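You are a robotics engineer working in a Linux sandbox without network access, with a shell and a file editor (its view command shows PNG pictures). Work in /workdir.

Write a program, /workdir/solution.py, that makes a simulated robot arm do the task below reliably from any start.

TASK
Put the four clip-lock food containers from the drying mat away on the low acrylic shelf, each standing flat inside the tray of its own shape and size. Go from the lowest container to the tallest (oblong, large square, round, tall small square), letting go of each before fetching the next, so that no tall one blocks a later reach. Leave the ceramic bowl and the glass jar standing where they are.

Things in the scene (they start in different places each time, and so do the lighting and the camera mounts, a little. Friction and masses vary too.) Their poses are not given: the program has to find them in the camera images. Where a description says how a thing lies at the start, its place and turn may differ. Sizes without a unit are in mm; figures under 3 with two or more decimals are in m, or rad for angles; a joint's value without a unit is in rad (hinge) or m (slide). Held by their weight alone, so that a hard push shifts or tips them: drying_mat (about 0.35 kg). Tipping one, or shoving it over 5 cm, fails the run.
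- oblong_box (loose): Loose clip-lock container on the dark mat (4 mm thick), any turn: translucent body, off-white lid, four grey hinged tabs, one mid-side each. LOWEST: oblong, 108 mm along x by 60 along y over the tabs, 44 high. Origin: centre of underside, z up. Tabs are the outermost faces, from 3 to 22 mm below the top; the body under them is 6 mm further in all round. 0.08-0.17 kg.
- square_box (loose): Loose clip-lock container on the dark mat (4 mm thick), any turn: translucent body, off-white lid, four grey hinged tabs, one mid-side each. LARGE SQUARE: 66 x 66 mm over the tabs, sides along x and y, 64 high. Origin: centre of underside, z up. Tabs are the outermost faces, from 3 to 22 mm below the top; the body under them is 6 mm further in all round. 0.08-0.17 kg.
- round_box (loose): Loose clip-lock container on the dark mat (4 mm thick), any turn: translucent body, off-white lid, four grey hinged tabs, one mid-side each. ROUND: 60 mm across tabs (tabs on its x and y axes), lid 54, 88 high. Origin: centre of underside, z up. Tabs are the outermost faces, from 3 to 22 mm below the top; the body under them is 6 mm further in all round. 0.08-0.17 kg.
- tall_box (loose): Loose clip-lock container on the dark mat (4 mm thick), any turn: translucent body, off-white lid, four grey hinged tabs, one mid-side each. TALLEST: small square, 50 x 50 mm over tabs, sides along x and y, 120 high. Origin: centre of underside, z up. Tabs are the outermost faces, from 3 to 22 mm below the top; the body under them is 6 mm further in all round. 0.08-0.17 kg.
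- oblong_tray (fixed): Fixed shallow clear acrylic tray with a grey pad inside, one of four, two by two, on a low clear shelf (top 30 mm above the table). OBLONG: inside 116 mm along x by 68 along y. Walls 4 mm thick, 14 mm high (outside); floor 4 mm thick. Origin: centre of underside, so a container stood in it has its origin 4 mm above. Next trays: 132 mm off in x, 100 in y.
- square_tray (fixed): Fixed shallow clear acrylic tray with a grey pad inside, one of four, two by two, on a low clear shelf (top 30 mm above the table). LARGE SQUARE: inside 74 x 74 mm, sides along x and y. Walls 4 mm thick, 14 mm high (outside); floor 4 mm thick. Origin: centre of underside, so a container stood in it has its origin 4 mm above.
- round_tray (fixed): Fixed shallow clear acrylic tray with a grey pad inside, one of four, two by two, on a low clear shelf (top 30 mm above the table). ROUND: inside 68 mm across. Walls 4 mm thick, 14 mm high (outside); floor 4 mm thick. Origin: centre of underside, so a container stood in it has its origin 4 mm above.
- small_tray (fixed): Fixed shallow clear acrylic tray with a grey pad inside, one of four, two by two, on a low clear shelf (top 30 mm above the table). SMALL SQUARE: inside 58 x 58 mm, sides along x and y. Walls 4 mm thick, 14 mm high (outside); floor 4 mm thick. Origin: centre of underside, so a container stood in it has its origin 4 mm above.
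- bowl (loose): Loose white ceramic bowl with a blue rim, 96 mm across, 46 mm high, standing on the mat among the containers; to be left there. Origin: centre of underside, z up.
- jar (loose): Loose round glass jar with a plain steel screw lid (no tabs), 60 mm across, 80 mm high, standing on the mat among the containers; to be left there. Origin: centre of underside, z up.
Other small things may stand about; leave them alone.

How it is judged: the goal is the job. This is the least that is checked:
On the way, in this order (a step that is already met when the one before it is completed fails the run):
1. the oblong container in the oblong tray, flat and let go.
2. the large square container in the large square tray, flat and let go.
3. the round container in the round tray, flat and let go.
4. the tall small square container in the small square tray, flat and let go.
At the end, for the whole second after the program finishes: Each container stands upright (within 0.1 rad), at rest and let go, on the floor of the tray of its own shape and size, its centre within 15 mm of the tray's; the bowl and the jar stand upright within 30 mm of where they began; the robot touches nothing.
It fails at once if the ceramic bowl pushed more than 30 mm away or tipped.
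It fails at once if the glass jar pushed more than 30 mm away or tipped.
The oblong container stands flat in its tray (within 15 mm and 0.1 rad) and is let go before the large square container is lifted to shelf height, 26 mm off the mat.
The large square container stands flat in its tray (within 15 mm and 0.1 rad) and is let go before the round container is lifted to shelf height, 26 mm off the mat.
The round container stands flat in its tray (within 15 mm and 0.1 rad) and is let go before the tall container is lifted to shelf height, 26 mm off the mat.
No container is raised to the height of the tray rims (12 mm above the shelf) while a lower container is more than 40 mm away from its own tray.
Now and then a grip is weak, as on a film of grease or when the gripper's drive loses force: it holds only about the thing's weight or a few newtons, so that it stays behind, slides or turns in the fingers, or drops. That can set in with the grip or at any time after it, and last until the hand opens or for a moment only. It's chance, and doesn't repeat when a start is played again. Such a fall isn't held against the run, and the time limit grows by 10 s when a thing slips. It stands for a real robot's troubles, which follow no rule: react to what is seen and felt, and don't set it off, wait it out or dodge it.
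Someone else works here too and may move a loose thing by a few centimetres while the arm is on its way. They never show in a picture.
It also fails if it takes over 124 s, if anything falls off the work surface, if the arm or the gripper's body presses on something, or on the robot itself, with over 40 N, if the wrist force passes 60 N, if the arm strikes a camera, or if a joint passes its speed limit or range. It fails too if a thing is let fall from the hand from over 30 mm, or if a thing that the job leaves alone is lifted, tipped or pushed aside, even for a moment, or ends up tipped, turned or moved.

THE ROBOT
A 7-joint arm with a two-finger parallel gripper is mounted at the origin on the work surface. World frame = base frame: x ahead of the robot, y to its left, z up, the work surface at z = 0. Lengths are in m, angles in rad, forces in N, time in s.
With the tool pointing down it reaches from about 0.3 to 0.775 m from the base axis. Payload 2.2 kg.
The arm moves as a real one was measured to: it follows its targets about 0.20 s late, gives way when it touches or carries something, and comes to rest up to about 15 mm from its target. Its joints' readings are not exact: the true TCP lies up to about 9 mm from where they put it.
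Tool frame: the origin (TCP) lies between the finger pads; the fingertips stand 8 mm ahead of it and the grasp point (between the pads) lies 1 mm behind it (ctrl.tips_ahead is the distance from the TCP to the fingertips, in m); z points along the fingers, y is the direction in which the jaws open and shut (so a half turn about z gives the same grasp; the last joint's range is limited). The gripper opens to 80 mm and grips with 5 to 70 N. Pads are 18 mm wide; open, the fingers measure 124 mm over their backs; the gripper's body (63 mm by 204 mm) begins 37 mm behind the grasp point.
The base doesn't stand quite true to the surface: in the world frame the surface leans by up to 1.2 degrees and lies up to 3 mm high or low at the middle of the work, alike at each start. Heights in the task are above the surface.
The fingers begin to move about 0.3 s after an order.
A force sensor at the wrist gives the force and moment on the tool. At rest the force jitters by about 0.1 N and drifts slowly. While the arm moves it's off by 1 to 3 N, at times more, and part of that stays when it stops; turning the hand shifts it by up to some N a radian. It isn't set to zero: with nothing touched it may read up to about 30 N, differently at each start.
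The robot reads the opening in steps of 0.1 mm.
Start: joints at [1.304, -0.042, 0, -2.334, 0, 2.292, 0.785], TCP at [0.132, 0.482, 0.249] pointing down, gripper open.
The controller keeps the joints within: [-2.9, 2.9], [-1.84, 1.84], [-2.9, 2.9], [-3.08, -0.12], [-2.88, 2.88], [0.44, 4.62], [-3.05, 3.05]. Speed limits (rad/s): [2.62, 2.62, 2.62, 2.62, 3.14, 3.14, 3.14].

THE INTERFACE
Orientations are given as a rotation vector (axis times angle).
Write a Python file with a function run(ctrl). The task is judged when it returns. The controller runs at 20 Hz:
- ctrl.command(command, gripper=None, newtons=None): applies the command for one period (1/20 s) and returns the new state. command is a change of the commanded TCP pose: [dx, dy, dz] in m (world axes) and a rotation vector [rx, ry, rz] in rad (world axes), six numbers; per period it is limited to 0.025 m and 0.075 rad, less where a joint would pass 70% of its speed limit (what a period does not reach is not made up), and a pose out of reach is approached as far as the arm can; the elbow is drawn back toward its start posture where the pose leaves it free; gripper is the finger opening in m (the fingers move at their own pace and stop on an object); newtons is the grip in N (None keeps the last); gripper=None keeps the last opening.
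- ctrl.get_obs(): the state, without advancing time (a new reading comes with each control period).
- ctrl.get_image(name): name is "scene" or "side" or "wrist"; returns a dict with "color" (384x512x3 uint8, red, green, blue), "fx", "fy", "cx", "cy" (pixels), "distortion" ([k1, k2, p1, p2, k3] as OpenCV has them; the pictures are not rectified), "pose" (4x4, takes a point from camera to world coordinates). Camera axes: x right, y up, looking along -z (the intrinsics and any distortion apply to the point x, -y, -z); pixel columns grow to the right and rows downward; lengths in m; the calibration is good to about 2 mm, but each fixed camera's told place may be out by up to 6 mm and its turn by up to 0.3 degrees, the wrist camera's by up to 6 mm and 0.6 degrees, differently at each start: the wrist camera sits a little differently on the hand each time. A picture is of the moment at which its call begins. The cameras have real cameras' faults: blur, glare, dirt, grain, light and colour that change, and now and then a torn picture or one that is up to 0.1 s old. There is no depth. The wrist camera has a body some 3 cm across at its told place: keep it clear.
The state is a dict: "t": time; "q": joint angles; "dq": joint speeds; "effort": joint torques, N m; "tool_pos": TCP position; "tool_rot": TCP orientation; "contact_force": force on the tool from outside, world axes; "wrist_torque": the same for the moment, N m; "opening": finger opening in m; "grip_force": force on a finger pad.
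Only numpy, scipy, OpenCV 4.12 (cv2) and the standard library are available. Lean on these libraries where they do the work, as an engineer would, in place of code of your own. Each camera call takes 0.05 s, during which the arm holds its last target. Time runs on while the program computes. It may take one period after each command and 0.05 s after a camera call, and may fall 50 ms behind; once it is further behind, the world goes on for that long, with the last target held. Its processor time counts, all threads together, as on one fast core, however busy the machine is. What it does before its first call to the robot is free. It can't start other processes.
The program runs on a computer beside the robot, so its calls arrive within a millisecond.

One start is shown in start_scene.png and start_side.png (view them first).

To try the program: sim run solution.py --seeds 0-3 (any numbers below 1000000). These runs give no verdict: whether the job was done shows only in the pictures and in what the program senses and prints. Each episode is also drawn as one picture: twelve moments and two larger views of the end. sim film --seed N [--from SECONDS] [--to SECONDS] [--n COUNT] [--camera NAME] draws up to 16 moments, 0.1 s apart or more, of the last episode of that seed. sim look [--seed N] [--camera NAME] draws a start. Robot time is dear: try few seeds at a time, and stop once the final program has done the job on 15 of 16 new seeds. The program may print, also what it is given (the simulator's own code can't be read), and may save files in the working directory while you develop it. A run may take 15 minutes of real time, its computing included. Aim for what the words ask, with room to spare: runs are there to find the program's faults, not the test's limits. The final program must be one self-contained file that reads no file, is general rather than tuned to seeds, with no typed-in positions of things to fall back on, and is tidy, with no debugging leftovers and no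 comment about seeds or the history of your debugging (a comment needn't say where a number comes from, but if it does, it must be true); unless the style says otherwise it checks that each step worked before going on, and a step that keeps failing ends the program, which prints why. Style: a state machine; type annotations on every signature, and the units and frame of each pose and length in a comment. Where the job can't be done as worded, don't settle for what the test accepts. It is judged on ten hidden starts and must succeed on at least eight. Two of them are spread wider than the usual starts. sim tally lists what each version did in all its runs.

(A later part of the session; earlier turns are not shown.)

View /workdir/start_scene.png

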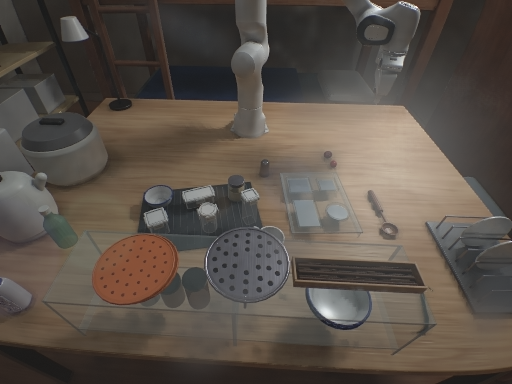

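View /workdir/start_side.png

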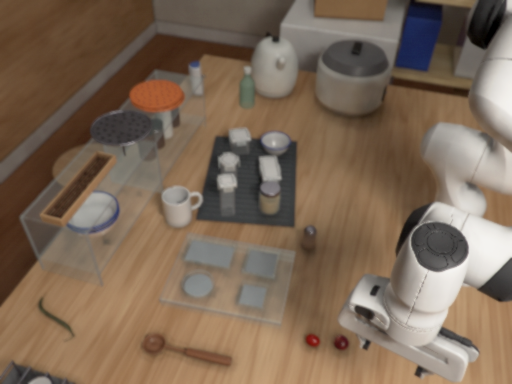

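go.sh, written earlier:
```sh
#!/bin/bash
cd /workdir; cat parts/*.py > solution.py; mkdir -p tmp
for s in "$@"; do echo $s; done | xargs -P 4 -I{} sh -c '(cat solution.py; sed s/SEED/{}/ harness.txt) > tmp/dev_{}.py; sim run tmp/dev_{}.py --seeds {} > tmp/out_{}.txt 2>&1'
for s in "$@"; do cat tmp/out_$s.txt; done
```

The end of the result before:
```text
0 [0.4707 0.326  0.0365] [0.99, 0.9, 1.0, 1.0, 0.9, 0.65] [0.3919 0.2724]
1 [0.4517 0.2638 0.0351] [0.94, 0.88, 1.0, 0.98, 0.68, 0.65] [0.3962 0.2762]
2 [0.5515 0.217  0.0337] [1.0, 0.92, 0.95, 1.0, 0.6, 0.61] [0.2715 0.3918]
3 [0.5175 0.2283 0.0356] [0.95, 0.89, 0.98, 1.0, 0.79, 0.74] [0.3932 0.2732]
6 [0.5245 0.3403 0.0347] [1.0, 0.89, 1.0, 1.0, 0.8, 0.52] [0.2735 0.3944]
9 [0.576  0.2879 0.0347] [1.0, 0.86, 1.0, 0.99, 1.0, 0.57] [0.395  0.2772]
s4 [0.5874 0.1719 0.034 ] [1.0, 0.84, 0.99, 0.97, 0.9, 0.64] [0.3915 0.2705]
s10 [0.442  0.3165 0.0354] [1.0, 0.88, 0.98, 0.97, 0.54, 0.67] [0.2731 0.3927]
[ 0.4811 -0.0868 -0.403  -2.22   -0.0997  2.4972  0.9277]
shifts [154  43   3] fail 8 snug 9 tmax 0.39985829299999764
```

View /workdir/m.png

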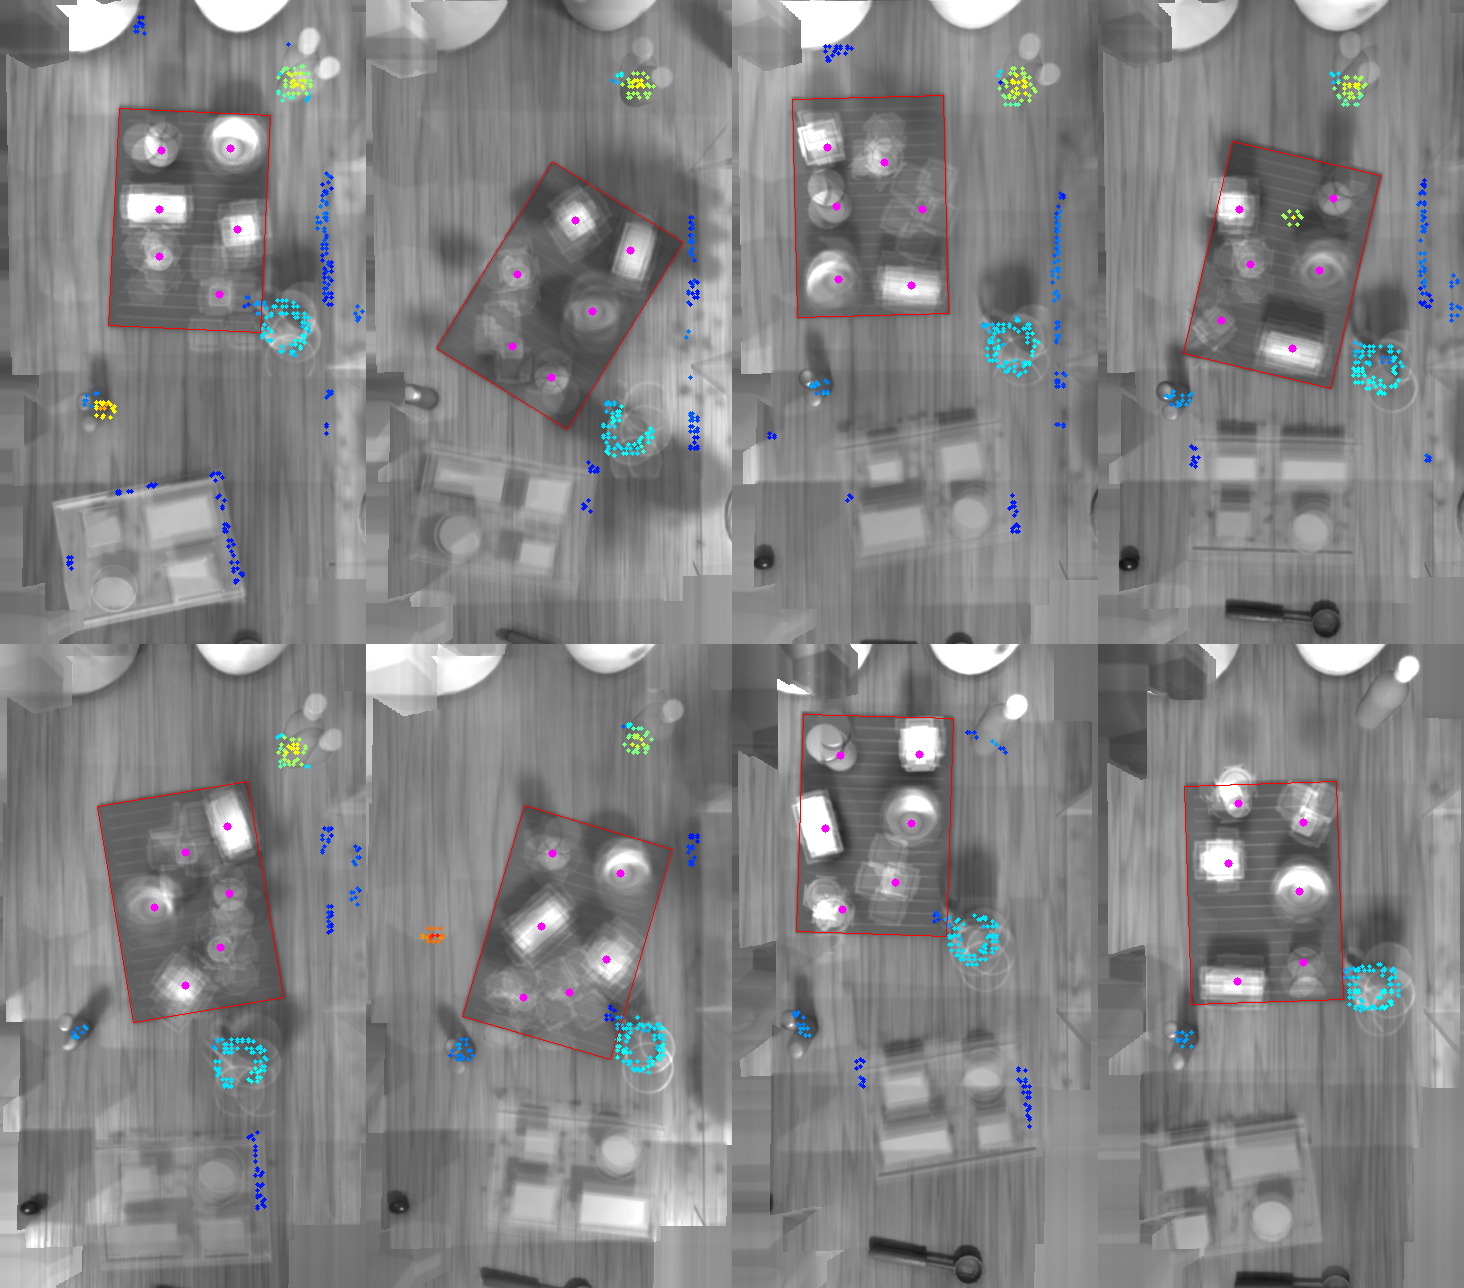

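```bash
cd /workdir && cat go.sh && wc -l parts/*.py && cat parts/a_head.py parts/b_vision.py
```

```bash
cd /workdir && cat parts/c_plan.py parts/d_arm.py
```

```bash
cd /workdir && cat parts/e_task.py; cat harness.txt
```

```text
#!/bin/bash
cd /workdir; cat parts/*.py > solution.py; mkdir -p tmp
for s in "$@"; do echo $s; done | xargs -P 4 -I{} sh -c '(cat solution.py; sed s/SEED/{}/ harness.txt) > tmp/dev_{}.py; sim run tmp/dev_{}.py --seeds {} > tmp/out_{}.txt 2>&1'
for s in "$@"; do cat tmp/out_$s.txt; done
  152 parts/a_head.py
  481 parts/b_vision.py
  316 parts/c_plan.py
  162 parts/d_arm.py
  396 parts/e_task.py
 1507 total
"""Put four clip-lock containers from the drying mat into their trays, lowest first.

The wrist camera surveys the table and finds the lids, the trays and whatever else stands about.
A state machine then takes each container through inspect, approach, grasp, lift, carry, set down,
release and verify. Where a tall neighbour is in the way of the gripper's body, the hand leans.

Conventions: lengths are in m, angles in rad, forces in N, times in s. A pose is a 4x4 matrix that
takes points from a thing's own frame to the frame named in its comment. "World" is the base frame.
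"Tool" has its origin at the TCP, z along the fingers, y along the jaws and x towards the camera.
A container's frame has its origin at the centre of the lid's top, z up and x along its long side.
"""
from __future__ import annotations

import itertools
from dataclasses import dataclass, field, replace
from enum import Enum, auto
from typing import Any, Callable, Iterator, Sequence

import cv2
import numpy as np
from scipy.spatial import cKDTree

Array = np.ndarray
cv2.setNumThreads(1)


# ------------------------------------------------------------------------------------ the things
@dataclass(frozen=True)
class Shape:
    """Outline of a thing; all lengths in m, in the thing's own frame."""
    name: str
    half: tuple[float, float]  # half size along x and y (containers: over the tabs)
    height: float
    is_round: bool = False
    tab: float = 0.0  # half length of a tab; 0 for things without tabs

    @property
    def turn(self) -> float:
        """Smallest turn about z (rad) after which the thing looks the same."""
        return np.pi / 2 if self.half[0] == self.half[1] else np.pi


CONTAINERS = (Shape("oblong", (0.054, 0.030), 0.044, tab=0.015),
              Shape("large square", (0.033, 0.033), 0.064, tab=0.015),
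              Shape("round", (0.030, 0.030), 0.088, is_round=True, tab=0.015),
              Shape("tall square", (0.025, 0.025), 0.120, tab=0.013))
BOWL = Shape("bowl", (0.048, 0.048), 0.046, is_round=True)
JAR = Shape("jar", (0.030, 0.030), 0.080, is_round=True)

LID_INSET = 0.003  # m, from a tab's face in to the lid's edge
GROOVE_INSET = 0.0092  # m, from a tab's face in to the dark line on the lid
BODY_INSET = 0.006  # m, from a tab's face in to the body
SLOT_DEPTH = 0.0125  # m, of the dark slot in each tab below the lid's top
PAD_OUTSET = 0.002  # m, by which a tray's grey pad is larger than its container, all round
TRAY_FLOOR = 0.034  # m above the surface
TRAY_RIM = 0.010  # m above the tray's floor
TRAY_PITCH = np.array([0.132, 0.100])  # m between trays, along the shelf's x and y
WORK_AREA = (0.24, 0.78, -0.58, 0.52)  # m, world x from, x to, y from, y to: what is surveyed

# Edges of a finger's dark pad as the wrist camera sees them: first point, last point (m, tool frame,
# y counted from the pad's gripping face) and the direction that leads into the pad.
PAD_EDGES = (((0.0063, 0.0015, 0.008), (0.0063, 0.0085, 0.008), (-1.0, 0.0, 0.0)),
             ((0.0066, 0.0098, 0.006), (0.0085, 0.0091, -0.007), (0.0, -1.0, 0.0)),
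             ((0.005, 0.0002, 0.0083), (-0.006, 0.0002, 0.0083), (0.0, 1.0, 0.0)),
             ((-0.0091, 0.0002, 0.005), (-0.0091, 0.0002, -0.008), (0.0, 1.0, 0.0)))


@dataclass
class Thing:
    """A thing that has been seen."""
    shape: Shape
    pose: Array  # of the centre of its top, in the world
    quality: float = 0.0  # share of its expected edges that were found


class Failure(Exception):
    """A step cannot be done; the message says why."""


# -------------------------------------------------------------------------------------- geometry
def make_pose(position: Sequence[float], yaw: float = 0.0) -> Array:
    """Upright pose at a position (m), turned by yaw (rad) about z; both in the parent frame."""
    pose = np.eye(4)
    pose[:2, :2] = [[np.cos(yaw), -np.sin(yaw)], [np.sin(yaw), np.cos(yaw)]]
    pose[:3, 3] = position
    return pose


def apply(pose: Array, points: Array) -> Array:
    """Points (..., 3; m) taken from a pose's own frame to its parent frame."""
    return points @ pose[:3, :3].T + pose[:3, 3]


def yaw_of(pose: Array) -> float:
    """Turn (rad) of a pose's x axis about the parent's z."""
    return float(np.arctan2(pose[1, 0], pose[0, 0]))


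def tilt_of(pose: Array) -> float:
    """Angle (rad) between a pose's z axis and the parent's."""
    return float(np.arccos(np.clip(pose[2, 2], -1.0, 1.0)))


def gap(a: Array, b: Array) -> float:
    """Horizontal distance (m) between the origins of two poses in one frame."""
    return float(np.linalg.norm(a[:2, 3] - b[:2, 3]))


def pose_error(goal: Array, pose: Array) -> Array:
    """Shift (m) and rotation vector (rad) from pose to goal, in their parent's axes."""
    turn = cv2.Rodrigues(goal[:3, :3] @ pose[:3, :3].T)[0].ravel()
    return np.r_[goal[:3, 3] - pose[:3, 3], turn]


def outline(half: Sequence[float], is_round: bool, step: float, trim: float = 0.0) -> tuple[Array, Array]:
    """Points (m, own frame, z = 0) and outward normals round a circle or a rectangle.

    step (m) is their spacing; trim (m) is left out at each end of a rectangle's sides.
    """
    if is_round:
        angle = np.linspace(0, 2 * np.pi, int(2 * np.pi * half[0] / step), endpoint=False)
        normals = np.c_[np.cos(angle), np.sin(angle), 0 * angle]
        return half[0] * normals, normals
    points, normals = [], []
    for axis, sign in itertools.product((0, 1), (-1, 1)):
        reach = half[1 - axis] - trim
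        side = np.zeros((int(2 * reach / step) + 2, 3))
        side[:, axis] = sign * half[axis]
        side[:, 1 - axis] = np.linspace(-reach, reach, len(side))
        points.append(side)
        normals.append(np.tile(sign * np.eye(3)[axis], (len(side), 1)))
    return np.vstack(points), np.vstack(normals)


def corners(box: Array) -> Array:
    """The eight corners (m) of a box given as rows of low and high bounds, in the same frame."""
    return np.array(list(itertools.product(*box.T)))


def solid(shape: Shape) -> Array:
    """Low and high bounds (m, own frame) of a thing."""
    return np.array([[-shape.half[0], -shape.half[1], -shape.height], [*shape.half, 0.0]])


def finger_boxes(opening: float) -> list[Array]:
    """Bounds (m, tool frame) of the tips and shanks of both fingers at an opening (m)."""
    boxes = []
    for sign in (-1, 1):
        for width, thickness, z in ((0.009, 0.016, (-0.009, 0.008)), (0.011, 0.023, (-0.040, -0.009))):
            y = sorted((sign * opening / 2, sign * (opening / 2 + thickness)))
            boxes.append(np.array([[-width, y[0], z[0]], [width, y[1], z[1]]]))
    return boxes


# ---------------------------------------------------------------------------------------- vision
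class View:
    """A rectified wrist picture, with what is needed to project world points into it."""

    def __init__(self, colour: Array, intrinsics: Array, tool: Array, mount: Array, opening: float) -> None:
        self.colour = colour
        self.intrinsics = intrinsics  # 3x3, pixels
        self.tool = tool  # pose of the tool in the world
        self.opening = opening  # m
        red, _, blue = cv2.split(cv2.GaussianBlur(colour.astype(np.float32), (0, 0), 0.6))
        # Wood has little blue in it: the lids stand out in "light", the trays' pads in "grey". The
        # second term of the scale brings out what is left of an edge in an overexposed picture.
        grey = np.log((blue + 12) / (red + 12))
        red, blue = (np.log(shade + 12) - 0.25 * np.log(260 - shade) for shade in (red, blue))
        self.channels = {"light": blue, "red": red, "grey": grey, "both": cv2.merge([red, blue])}
        self.set_mount(mount)

    def set_mount(self, mount: Array) -> None:
        """Take the camera's pose in the tool frame, and hide the fingers."""
        self.mount = mount
        camera = self.tool @ mount
        self.centre = camera[:3, 3]  # m, world
        self.projection = self.intrinsics @ np.diag([1.0, -1.0, -1.0]) @ np.linalg.inv(camera)[:3]
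        self.visible = np.zeros(self.colour.shape[:2], np.uint8)
        self.visible[3:-3, 3:-3] = 1
        for box in finger_boxes(self.opening):
            self.hide(self.tool, box + [[-0.001], [0.001]])

    def hide(self, pose: Array, box: Array) -> None:
        """Ignore the pixels that a box (m, own frame) at a world pose covers."""
        pixels = np.clip(self.project(apply(pose, corners(box))), -3000, 3000)
        cv2.fillConvexPoly(self.visible, cv2.convexHull(pixels.astype(np.int32)), 0)

    def project(self, points: Array) -> Array:
        """Pixel column and row of world points (..., 3; m)."""
        ray = points @ self.projection[:, :3].T + self.projection[:, 3]
        return (ray[..., :2] / np.maximum(ray[..., 2:], 1e-3)).astype(np.float32)

    def sample(self, channel: str, points: Array) -> tuple[Array, Array]:
        """A channel's values at world points (rows, columns, 3; m), and which are in sight."""
        pixels = self.project(points)
        return (cv2.remap(self.channels[channel], pixels, None, cv2.INTER_LINEAR),
                cv2.remap(self.visible, pixels, None, cv2.INTER_NEAREST) > 0)

    def share_seen(self, points: Array) -> float:
        """Which share of some world points (m) is in sight."""
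        return float(self.sample("light", points[None])[1].mean())

    def from_above(self, channel: str, grid: Grid, z: float) -> tuple[Array, Array]:
        """A channel laid onto a grid at world height z (m), and which cells are in sight."""
        plane = np.array([[grid.step, 0, grid.x], [0, grid.step, grid.y], [0, 0, z], [0, 0, 1]])
        warp = self.projection @ plane
        flags = cv2.WARP_INVERSE_MAP
        return (cv2.warpPerspective(self.channels[channel], warp, grid.size, flags=flags | cv2.INTER_LINEAR,
                                    borderMode=cv2.BORDER_REPLICATE),
                cv2.warpPerspective(self.visible, warp, grid.size, flags=flags | cv2.INTER_NEAREST))


@dataclass(frozen=True)
class Grid:
    """A raster on a level plane, columns along world x and rows along world y."""
    x: float  # m, world, of the first cell
    y: float  # m, world, of the first cell
    step: float  # m
    size: tuple[int, int]  # columns, rows

    @staticmethod
    def over(area: Sequence[float], step: float) -> Grid:
        """Grid over an area (m, world: x from, x to, y from, y to) with cells of step (m)."""
        return Grid(area[0], area[2], step, (int((area[1] - area[0]) / step), int((area[3] - area[2]) / step)))

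    def place(self, row: Any, column: Any) -> Array:
        """World x and y (m) of cells."""
        return np.stack([self.x + column * self.step, self.y + row * self.step], axis=-1)


def area_round(pose: Array, reach: float) -> tuple[float, float, float, float]:
    """The square (m, world: x from, x to, y from, y to) that reaches so far (m) round a world pose."""
    x, y = pose[:2, 3]
    return x - reach, x + reach, y - reach, y + reach


def mosaic(views: Sequence[View], channel: str, grid: Grid, z: float) -> Array:
    """The mean of the views on a grid at world height z (m): sharp only where something is that high."""
    total, weight = np.zeros((2, *grid.size[::-1]), np.float32)
    for view in views:
        values, seen = view.from_above(channel, grid, z)
        share = cv2.blur(seen.astype(np.float32), (9, 9)) ** 4 * seen + 1e-4
        total += share * values
        weight += share
    return total / weight


@dataclass(frozen=True)
class Edges:
    """Edges that a model should show in one channel of a picture."""
    points: Array  # m, model frame
    normals: Array  # across the edges, model frame
    tangents: Array  # along the edges, model frame
    channel: str
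    # "dip" or "ridge": a line of lower or higher value; "fall": lower outside; "step": either way;
    # "border": the end of a patch of even colour
    kind: str
    contrast: float  # least change of the channel that counts as the edge
    width: float = 0.0  # m, of a line that is more than a few pixels wide
    faces: Array | None = None  # outward normals (model frame) of faces that must be turned to the camera


def level_edges(points: Array, normals: Array, channel: str, kind: str, contrast: float) -> Edges:
    """Edges that lie in level planes of their model (points in m, model frame)."""
    return Edges(points, normals, np.cross([0.0, 0.0, 1.0], normals), channel, kind, contrast)


def find_edges(view: View, edges: Edges, pose: Array, reach: float) -> tuple[Array, Array, Array, int]:
    """Look up to reach (m) across each edge of a model at a world pose.

    Returns, for the edges found: their points (m, model frame) and the planes through the camera in
    which they lie (world normal, and distance from the origin in m); then the number in sight.
    """
    points, normals = apply(pose, edges.points), edges.normals @ pose[:3, :3].T
    pixel = np.linalg.norm(points.mean(axis=0) - view.centre) / view.intrinsics[0, 0]  # m
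    step = max(0.5 * max(pixel, 0.0006), edges.width / 5)
    side = 4 if edges.kind in ("dip", "ridge") else 3
    count = max(int(reach / step), 3)
    offsets = np.arange(-count - side, count + side + 1) * step
    values, seen = view.sample(edges.channel, points[:, None] + offsets[:, None] * normals[:, None])
    if edges.width > 3 * step:
        values = cv2.blur(values, (5, 1))
    if edges.faces is not None:
        rays = view.centre - points
        seen &= (np.sum(rays * (edges.faces @ pose[:3, :3].T), axis=1) > 0.3 * np.linalg.norm(rays, axis=1))[:, None]
    before, middle, after = values[:, :-2 * side], values[:, side:-side], values[:, 2 * side:]
    if edges.kind in ("dip", "ridge"):
        depth = 0.5 * (before + after) - middle
        response = (depth if edges.kind == "dip" else -depth) - 0.3 * np.abs(before - after)
    elif edges.kind == "border":
        deeper = np.concatenate([before[:, :1].repeat(2 * side, axis=1), before[:, :-2 * side]], axis=1)[:, :2 * count + 1]
        response = (0.1 * np.arctan(10 * np.linalg.norm(after - before, axis=2))
                    - 0.6 * np.linalg.norm(before - deeper, axis=2))
    else:
        response = before - after if edges.kind == "fall" else np.abs(before - after)
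    response = response * (seen[:, :-2 * side] & seen[:, 2 * side:])
    best = np.argmax(response * (1 - 0.4 * np.linspace(-1, 1, 2 * count + 1) ** 2), axis=1)
    rows, inner = np.arange(len(best)), np.clip(best, 1, 2 * count - 1)
    left, peak, right = (response[rows, inner + k] for k in (-1, 0, 1))
    shift = np.clip(0.5 * (right - left) / np.maximum(2 * peak - left - right, 1e-6), -1, 1)
< truncated lines 311-385 >
... is_round, _ in parts]
    cells = np.ceil((np.abs(np.vstack(shapes)).max(axis=0) + reach) / step).astype(int)
    canvas = np.zeros(4 * (2 * cells[::-1] + 1), np.float32)
    for points, (_, _, shade) in zip(shapes, parts):
        pixels = 4 * (points / step + cells) + 1.5
        cv2.fillConvexPoly(canvas, cv2.convexHull(np.round(16 * pixels).astype(np.int32)), shade, shift=4)
    return cv2.resize(canvas, None, fx=0.25, fy=0.25, interpolation=cv2.INTER_AREA)


def match(image: Array, template: Array) -> Array:
    """How well a template fits when centred on each cell of an image (-1 to 1; low on blank ground)."""
    rows, columns = template.shape
    padded = cv2.copyMakeBorder(image, rows // 2, rows // 2, columns // 2, columns // 2, cv2.BORDER_REPLICATE)
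    grain = 0.04 * (np.indices(padded.shape, np.uint8).sum(axis=0) % 2).astype(np.float32)
    return cv2.matchTemplate(padded + grain, template, cv2.TM_CCOEFF_NORMED)


def top_scores(views: Sequence[View], shape: Shape, grid: Grid, z: float) -> tuple[Array, Array]:
    """For each cell, how much it looks like a thing's top at world height z (m), and at which yaw (rad)."""
    flat = np.zeros(grid.size[::-1], np.float32)
    if shape is BOWL:
        ring = draw([((0.048,) * 2, True, 1.0), ((0.044,) * 2, True, 0.0)], 0.0, 0.004, grid.step)
        return match(mosaic(views, "grey", grid, z), ring), flat
    if shape is JAR:
        return circle_scores(views, 0.029, grid, z), flat
    image, half = mosaic(views, "light", grid, z), np.array(shape.half)
    parts = [((half[0], shape.tab), False, 0.8), ((shape.tab, half[1]), False, 0.8),
             (half - LID_INSET, shape.is_round, 1.0), (half - GROOVE_INSET + 0.001, shape.is_round, 0.6),
             (half - GROOVE_INSET - 0.001, shape.is_round, 1.0)]
    yaws = np.arange(0, shape.turn - 1e-6, np.pi / 18)
    scores = np.array([match(image, draw(parts, yaw, 0.004, grid.step)) for yaw in yaws])
    return scores.max(axis=0), yaws[scores.argmax(axis=0)]


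def circle_scores(views: Sequence[View], radius: float, grid: Grid, z: float) -> Array:
    """For each cell, how complete a circle of a radius (m) round it is at world height z (m)."""
    directions = np.zeros((2, *grid.size[::-1]), np.float32)
    for channel in ("light", "red"):
        image = mosaic(views, channel, grid, z)
        dx, dy = cv2.Sobel(image, -1, 1, 0), cv2.Sobel(image, -1, 0, 1)
        directions += np.array([dx * dx - dy * dy, 2 * dx * dy]) / (dx * dx + dy * dy + 0.1)
    cells = int(radius / grid.step) + 2
    rows, columns = np.mgrid[-cells:cells + 1, -cells:cells + 1]
    ring = np.exp(-(np.hypot(rows, columns) - radius / grid.step) ** 2)
    angle = 2 * np.arctan2(rows, columns)
    return sum(cv2.filter2D(part, -1, wave(angle) * ring / (2 * ring.sum()))
               for part, wave in zip(directions, (np.cos, np.sin)))


def fit_each(views: Sequence[View], model: Sequence[Edges], start: Array, slack: Sequence[float]) -> Fit:
    """Like fit_model, for views whose poses disagree by a few mm: the mean of the better single fits."""
    points = apply(start, model[0].points)
    fits = [fit_model([view], model, start, slack, (0.007, 0.004, 0.003, 0.002))
            for view in views if view.share_seen(points) > 0.6]
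    if not fits:
        return Fit(start, 0.0, 0)
    fits = sorted(fits, key=lambda fit: -fit.quality)[:len(fits) // 2 + 1]
    weights = np.array([fit.quality for fit in fits]) ** 4 + 1e-9
    pose = fits[0].pose.copy()
    pose[:3, 3] = np.average([fit.pose[:3, 3] for fit in fits], axis=0, weights=weights)
    return Fit(pose, float(np.mean([fit.quality for fit in fits])), sum(fit.sight for fit in fits))


def find_thing(views: Sequence[View], shape: Shape, area: Sequence[float], z: float,
               others: Sequence[Thing] = (), within: Array | None = None) -> Thing | None:
    """Find a standing thing whose top is near world height z (m), clear of other things.

    area is where to look (m, world: x from, x to, y from, y to); within, if given, is a polygon
    (m, world x and y) in which it must stand.
    """
    grid = Grid.over(area, 0.002)
    scores, yaws = top_scores(views, shape, grid, z)
    places = grid.place(*np.indices(scores.shape))
    for other in others:
        scores[np.linalg.norm(places - other.pose[:2, 3], axis=-1) < other.shape.half[1] + 0.015] = -1
    if within is not None:
        cells = np.round((within - (grid.x, grid.y)) / grid.step).astype(np.int32)
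        scores[cv2.fillConvexPoly(np.zeros(scores.shape, np.uint8), cells, 1) == 0] = -1
    best = None
    for _ in range(4):
        cell = np.unravel_index(scores.argmax(), scores.shape)
        if scores[cell] < 0.2:
            break
        fit = fit_each(views, top_edges(shape), make_pose((*places[cell], z), yaws[cell]), standing_slack(shape))
        if abs(fit.pose[2, 3] - z) < 0.02 and fit.quality > (best.quality + 0.2 if best else 0.5 if shape.tab else 0.35):
            best = Thing(shape, fit.pose, fit.quality)
            if fit.quality > 0.7:
                break
        scores[np.linalg.norm(places - places[cell], axis=-1) < 0.02] = -1
    return best


def find_mat(views: Sequence[View], containers: Sequence[Thing], z: float) -> Array:
    """Corners (m, world x and y) of the mat at world height z (m), known by the colour beside the containers."""
    beside = np.vstack([apply(thing.pose, outline(np.add(thing.shape.half, 0.012), thing.shape.is_round, 0.01)[0])
                        for thing in containers]) * [1, 1, 0] + [0, 0, z]
    grid = Grid.over(WORK_AREA, 0.004)
    votes, count = np.zeros((2, *grid.size[::-1]), np.float32)
    for view in views:
        colours, seen = view.sample("both", beside[None])
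        if seen.sum() < 20:
            continue
        colours = colours[seen]
        red, blue = np.median(colours[colours[:, 0] <= np.percentile(colours[:, 0], 60)], axis=0)
        image, seen = view.from_above("both", grid, z)
        votes += seen * (np.abs(image[..., 0] - red) < 0.5) * (np.abs(image[..., 0] - image[..., 1] - red + blue) < 0.15)
        count += seen
    mask = cv2.morphologyEx((votes > 0.5 * count).astype(np.uint8), cv2.MORPH_OPEN, np.ones((3, 3), np.uint8))
    patches = cv2.findContours(cv2.dilate(mask, None), cv2.RETR_EXTERNAL, cv2.CHAIN_APPROX_SIMPLE)[0]
    if not patches:
        raise Failure("the mat cannot be found")
    patch = max(patches, key=cv2.contourArea)[:, 0]
    points = np.vstack([grid.place(patch[:, 1], patch[:, 0]), *(thing.pose[:2, 3] for thing in containers)])
    centre, size, angle = cv2.minAreaRect(points.astype(np.float32))
    return cv2.boxPoints((centre, tuple(side - 2 * grid.step for side in size), angle))


def find_things(views: Sequence[View]) -> tuple[dict[Shape, Thing], Array]:
    """Find the containers, the bowl and the jar, and the corners (m, world x and y) of the mat under them."""
    things: dict[Shape, Thing] = {}
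    for shape in CONTAINERS[::-1]:
        found = find_thing(views, shape, WORK_AREA, shape.height, list(things.values()))
        if found is None:
            raise Failure(f"the {shape.name} container cannot be found")
        things[shape] = found
    level = float(np.median([thing.pose[2, 3] - shape.height for shape, thing in things.items()]))
    mat = find_mat(views, list(things.values()), level)
    for shape in (BOWL, JAR):
        found = find_thing(views, shape, WORK_AREA, level + shape.height, list(things.values()), mat)
        if found:  # otherwise it is mapped along with the clutter
            things[shape] = found
    return things, mat


@dataclass
class Shelf:
    """The four trays, which stand two by two."""
    pose: Array  # of their common centre at the height of their floors, in the world
    slots: dict[Shape, Array]  # x and y (m, shelf frame) of each container's tray

    def tray(self, shape: Shape) -> Array:
        """World pose of the centre of a tray's floor."""
        return self.pose @ make_pose((*self.slots[shape], 0.0))

    def edges(self) -> list[Edges]:
        """The edges of all four pads (m, shelf frame)."""
        model = []
        for shape, slot in self.slots.items():
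            points, normals = outline(np.add(shape.half, PAD_OUTSET), shape.is_round, 0.004, 0.004)
            model.append(level_edges(points + [*slot, 0.0], normals, "both", "border", 0.02))
        return model


def find_shelf(views: Sequence[View]) -> Shelf | None:
    """Find the pattern of four grey pads, in whatever order they lie."""
    grid = Grid.over(WORK_AREA, 0.004)
    image = mosaic(views, "grey", grid, TRAY_FLOOR)
    slots = np.array([[-1, -1], [-1, 1], [1, -1], [1, 1]]) * TRAY_PITCH / 2
    best_score, shelf = -np.inf, None
    for yaw in np.arange(-np.pi / 2, np.pi / 2, np.pi / 30):
        shifts = np.round(slots @ make_pose((0, 0, 0), yaw)[:2, :2].T / grid.step).astype(int)
        maps = []
        for shape in CONTAINERS:
            pad = draw([(np.add(shape.half, PAD_OUTSET), shape.is_round, 1.0)], yaw, 0.008, grid.step)
            scores = cv2.dilate(match(image, pad), np.ones((2, 2), np.uint8))
            maps.append([np.roll(scores, -shift, axis=(1, 0)) for shift in shifts])
        for order in itertools.permutations(range(4)):
            _, score, _, (column, row) = cv2.minMaxLoc(sum(maps[k][slot] for k, slot in enumerate(order)))
            if score > best_score:
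                pose = make_pose((*grid.place(row - 0.5, column - 0.5), TRAY_FLOOR), yaw)
                best_score, shelf = score, Shelf(pose, dict(zip(CONTAINERS, slots[list(order)])))
    views = [view for view in views if gap(view.tool, shelf.pose) < 0.4]
    trials = [Shelf(shelf.pose, {**shelf.slots, **dict(zip(CONTAINERS[1:], order))})
              for order in itertools.permutations(shelf.slots[shape] for shape in CONTAINERS[1:])]
    slack, reaches = (0.02, 0.02, 0.001, 0.0005, 0.0005, 0.2), (0.008, 0.005, 0.003, 0.002)
    fit, shelf = max(((fit_model(views, trial.edges(), trial.pose, slack, reaches), trial) for trial in trials),
                     key=lambda item: item[0].quality)
    return replace(shelf, pose=fit.pose) if fit.quality > 0.3 else None


def calibrate_mount(views: Sequence[View]) -> Array | None:
    """The camera's true pose in the tool frame, from where the dark pads of the open fingers show."""
    told, half = views[0].mount, views[0].opening / 2
    blend = View(np.mean([view.colour for view in views], axis=0), views[0].intrinsics, np.eye(4), told, 2 * half)
    blend.visible[3:-3, 3:-3] = 1
    model = []
    for sign in (-1, 1):
        for first, last, inward in PAD_EDGES:
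            points = (np.linspace(first, last, 12) + [0, half, 0]) * [1, sign, 1]
            along = (points[-1] - points[0]) / np.linalg.norm(points[-1] - points[0])
            model.append(Edges(points, np.tile(np.multiply(inward, [1, sign, 1]), (12, 1)), np.tile(along, (12, 1)),
                               "red", "fall", 0.08))
    points, across = np.vstack([e.points for e in model]), 0.0008 * np.vstack([e.normals for e in model])
    steps = np.arange(-0.009, 0.0091, 0.001)
    shifts = np.array(list(itertools.product(steps, steps, steps[1::2]))) @ told[:3, :3].T
    outside, seen_outside = blend.sample("red", shifts[:, None] + points - across)
    inside, seen_inside = blend.sample("red", shifts[:, None] + points + across)
    scores = (np.clip(outside - inside, -0.4, 0.4) * (seen_outside & seen_inside)).sum(axis=1)
    fit = fit_model([blend], model, make_pose(shifts[scores.argmax()]), (0.01, 0.01, 0.01, 0.002, 0.001, 0.01),
                    (0.002, 0.0015, 0.0015))
    return np.linalg.inv(fit.pose) @ told if fit.quality > 0.5 else None


def align_views(views: Sequence[View], things: Sequence[Thing], shelf: Shelf) -> None:
    """Correct each view's pose by the few mm that make it agree with the lids and trays as found."""
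    parts = [(top_edges(thing.shape)[0], thing.pose) for thing in things if thing.shape.tab]
    parts += [(edges, shelf.pose) for edges in shelf.edges()]
    for view in views:
        frame = make_pose((*view.centre[:2], 0.0))
        model = []
        for edges, pose in parts:
            local = np.linalg.inv(frame) @ pose
            model.append(level_edges(apply(local, edges.points), edges.normals @ local[:3, :3].T,
                                     edges.channel, edges.kind, edges.contrast))
        fit = fit_model([view], model, frame, (0.003, 0.003, 0.0005, 0.001, 0.001, 0.003), (0.006, 0.004, 0.002))
        if fit.quality > 0.4:
            view.tool = frame @ np.linalg.inv(fit.pose) @ view.tool
            view.set_mount(view.mount)


def find_clutter(views: Sequence[View]) -> Array:
    """Points (m, world) on anything that stands up from the surface, by a sweep of level planes.

    A point counts if the views agree there, and better than anywhere else along their lines of sight.
    """
    grid = Grid.over(np.add(WORK_AREA, (-0.04, 0.12, -0.08, 0.0)), 0.004)
    heights = np.arange(-0.016, 0.24, 0.008)
    for view in views:
        both = view.channels["both"]
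        view.channels["detail"] = np.tanh(8 * (cv2.GaussianBlur(both, (0, 0), 1.6) - cv2.GaussianBlur(both, (0, 0), 4)))
    scores = []
    for z in heights:
        total, squares = np.zeros((2, *grid.size[::-1], 2), np.float32)
        count = np.zeros(grid.size[::-1], np.float32)
        for view in views:
            detail, seen = view.from_above("detail", grid, z)
            cv2.accumulate(detail, total, seen)
            cv2.accumulateSquare(detail, squares, seen)
            count += seen
        power = squares[..., 0] + squares[..., 1]
        shared = cv2.blur((total[..., 0] ** 2 + total[..., 1] ** 2 - power) / np.maximum(count - 1, 1), (5, 5))
        scores.append(shared / (cv2.blur(power, (5, 5)) + 0.02 * count + 1e-6) * (count >= 2))
    scores = np.array(scores)
    level, row, column = np.nonzero((scores > 0.45) & (heights > 0.03)[:, None, None])
    points, score = np.c_[grid.place(row, column), heights[level]], scores[level, row, column]
    wins, losses = np.zeros((2, len(points)))
    for view in views:
        rays = points - view.centre
        rival = np.zeros(len(points))
        for z, plane in zip(heights, scores):
            cells = (view.centre[:2] + rays[:, :2] * (z - view.centre[2]) / rays[:, 2:] - (grid.x, grid.y)) / grid.step
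            cells = np.clip(np.round(cells).astype(int), 0, np.subtract(grid.size, 1))
            lead = np.where(np.abs(z - points[:, 2]) > 0.02, 0.15, -0.02)  # by which the point must beat this one
            rival = np.maximum(rival, plane[cells[:, 1], cells[:, 0]] + lead)
        pixels = np.clip(view.project(points), 0, np.subtract(view.visible.shape[::-1], 1)).astype(int)
        seen = view.visible[pixels[:, 1], pixels[:, 0]] > 0
        wins += seen & (score >= rival)
        losses += seen & (score < rival)
    return points[(wins >= 2) & (wins >= losses)]
```

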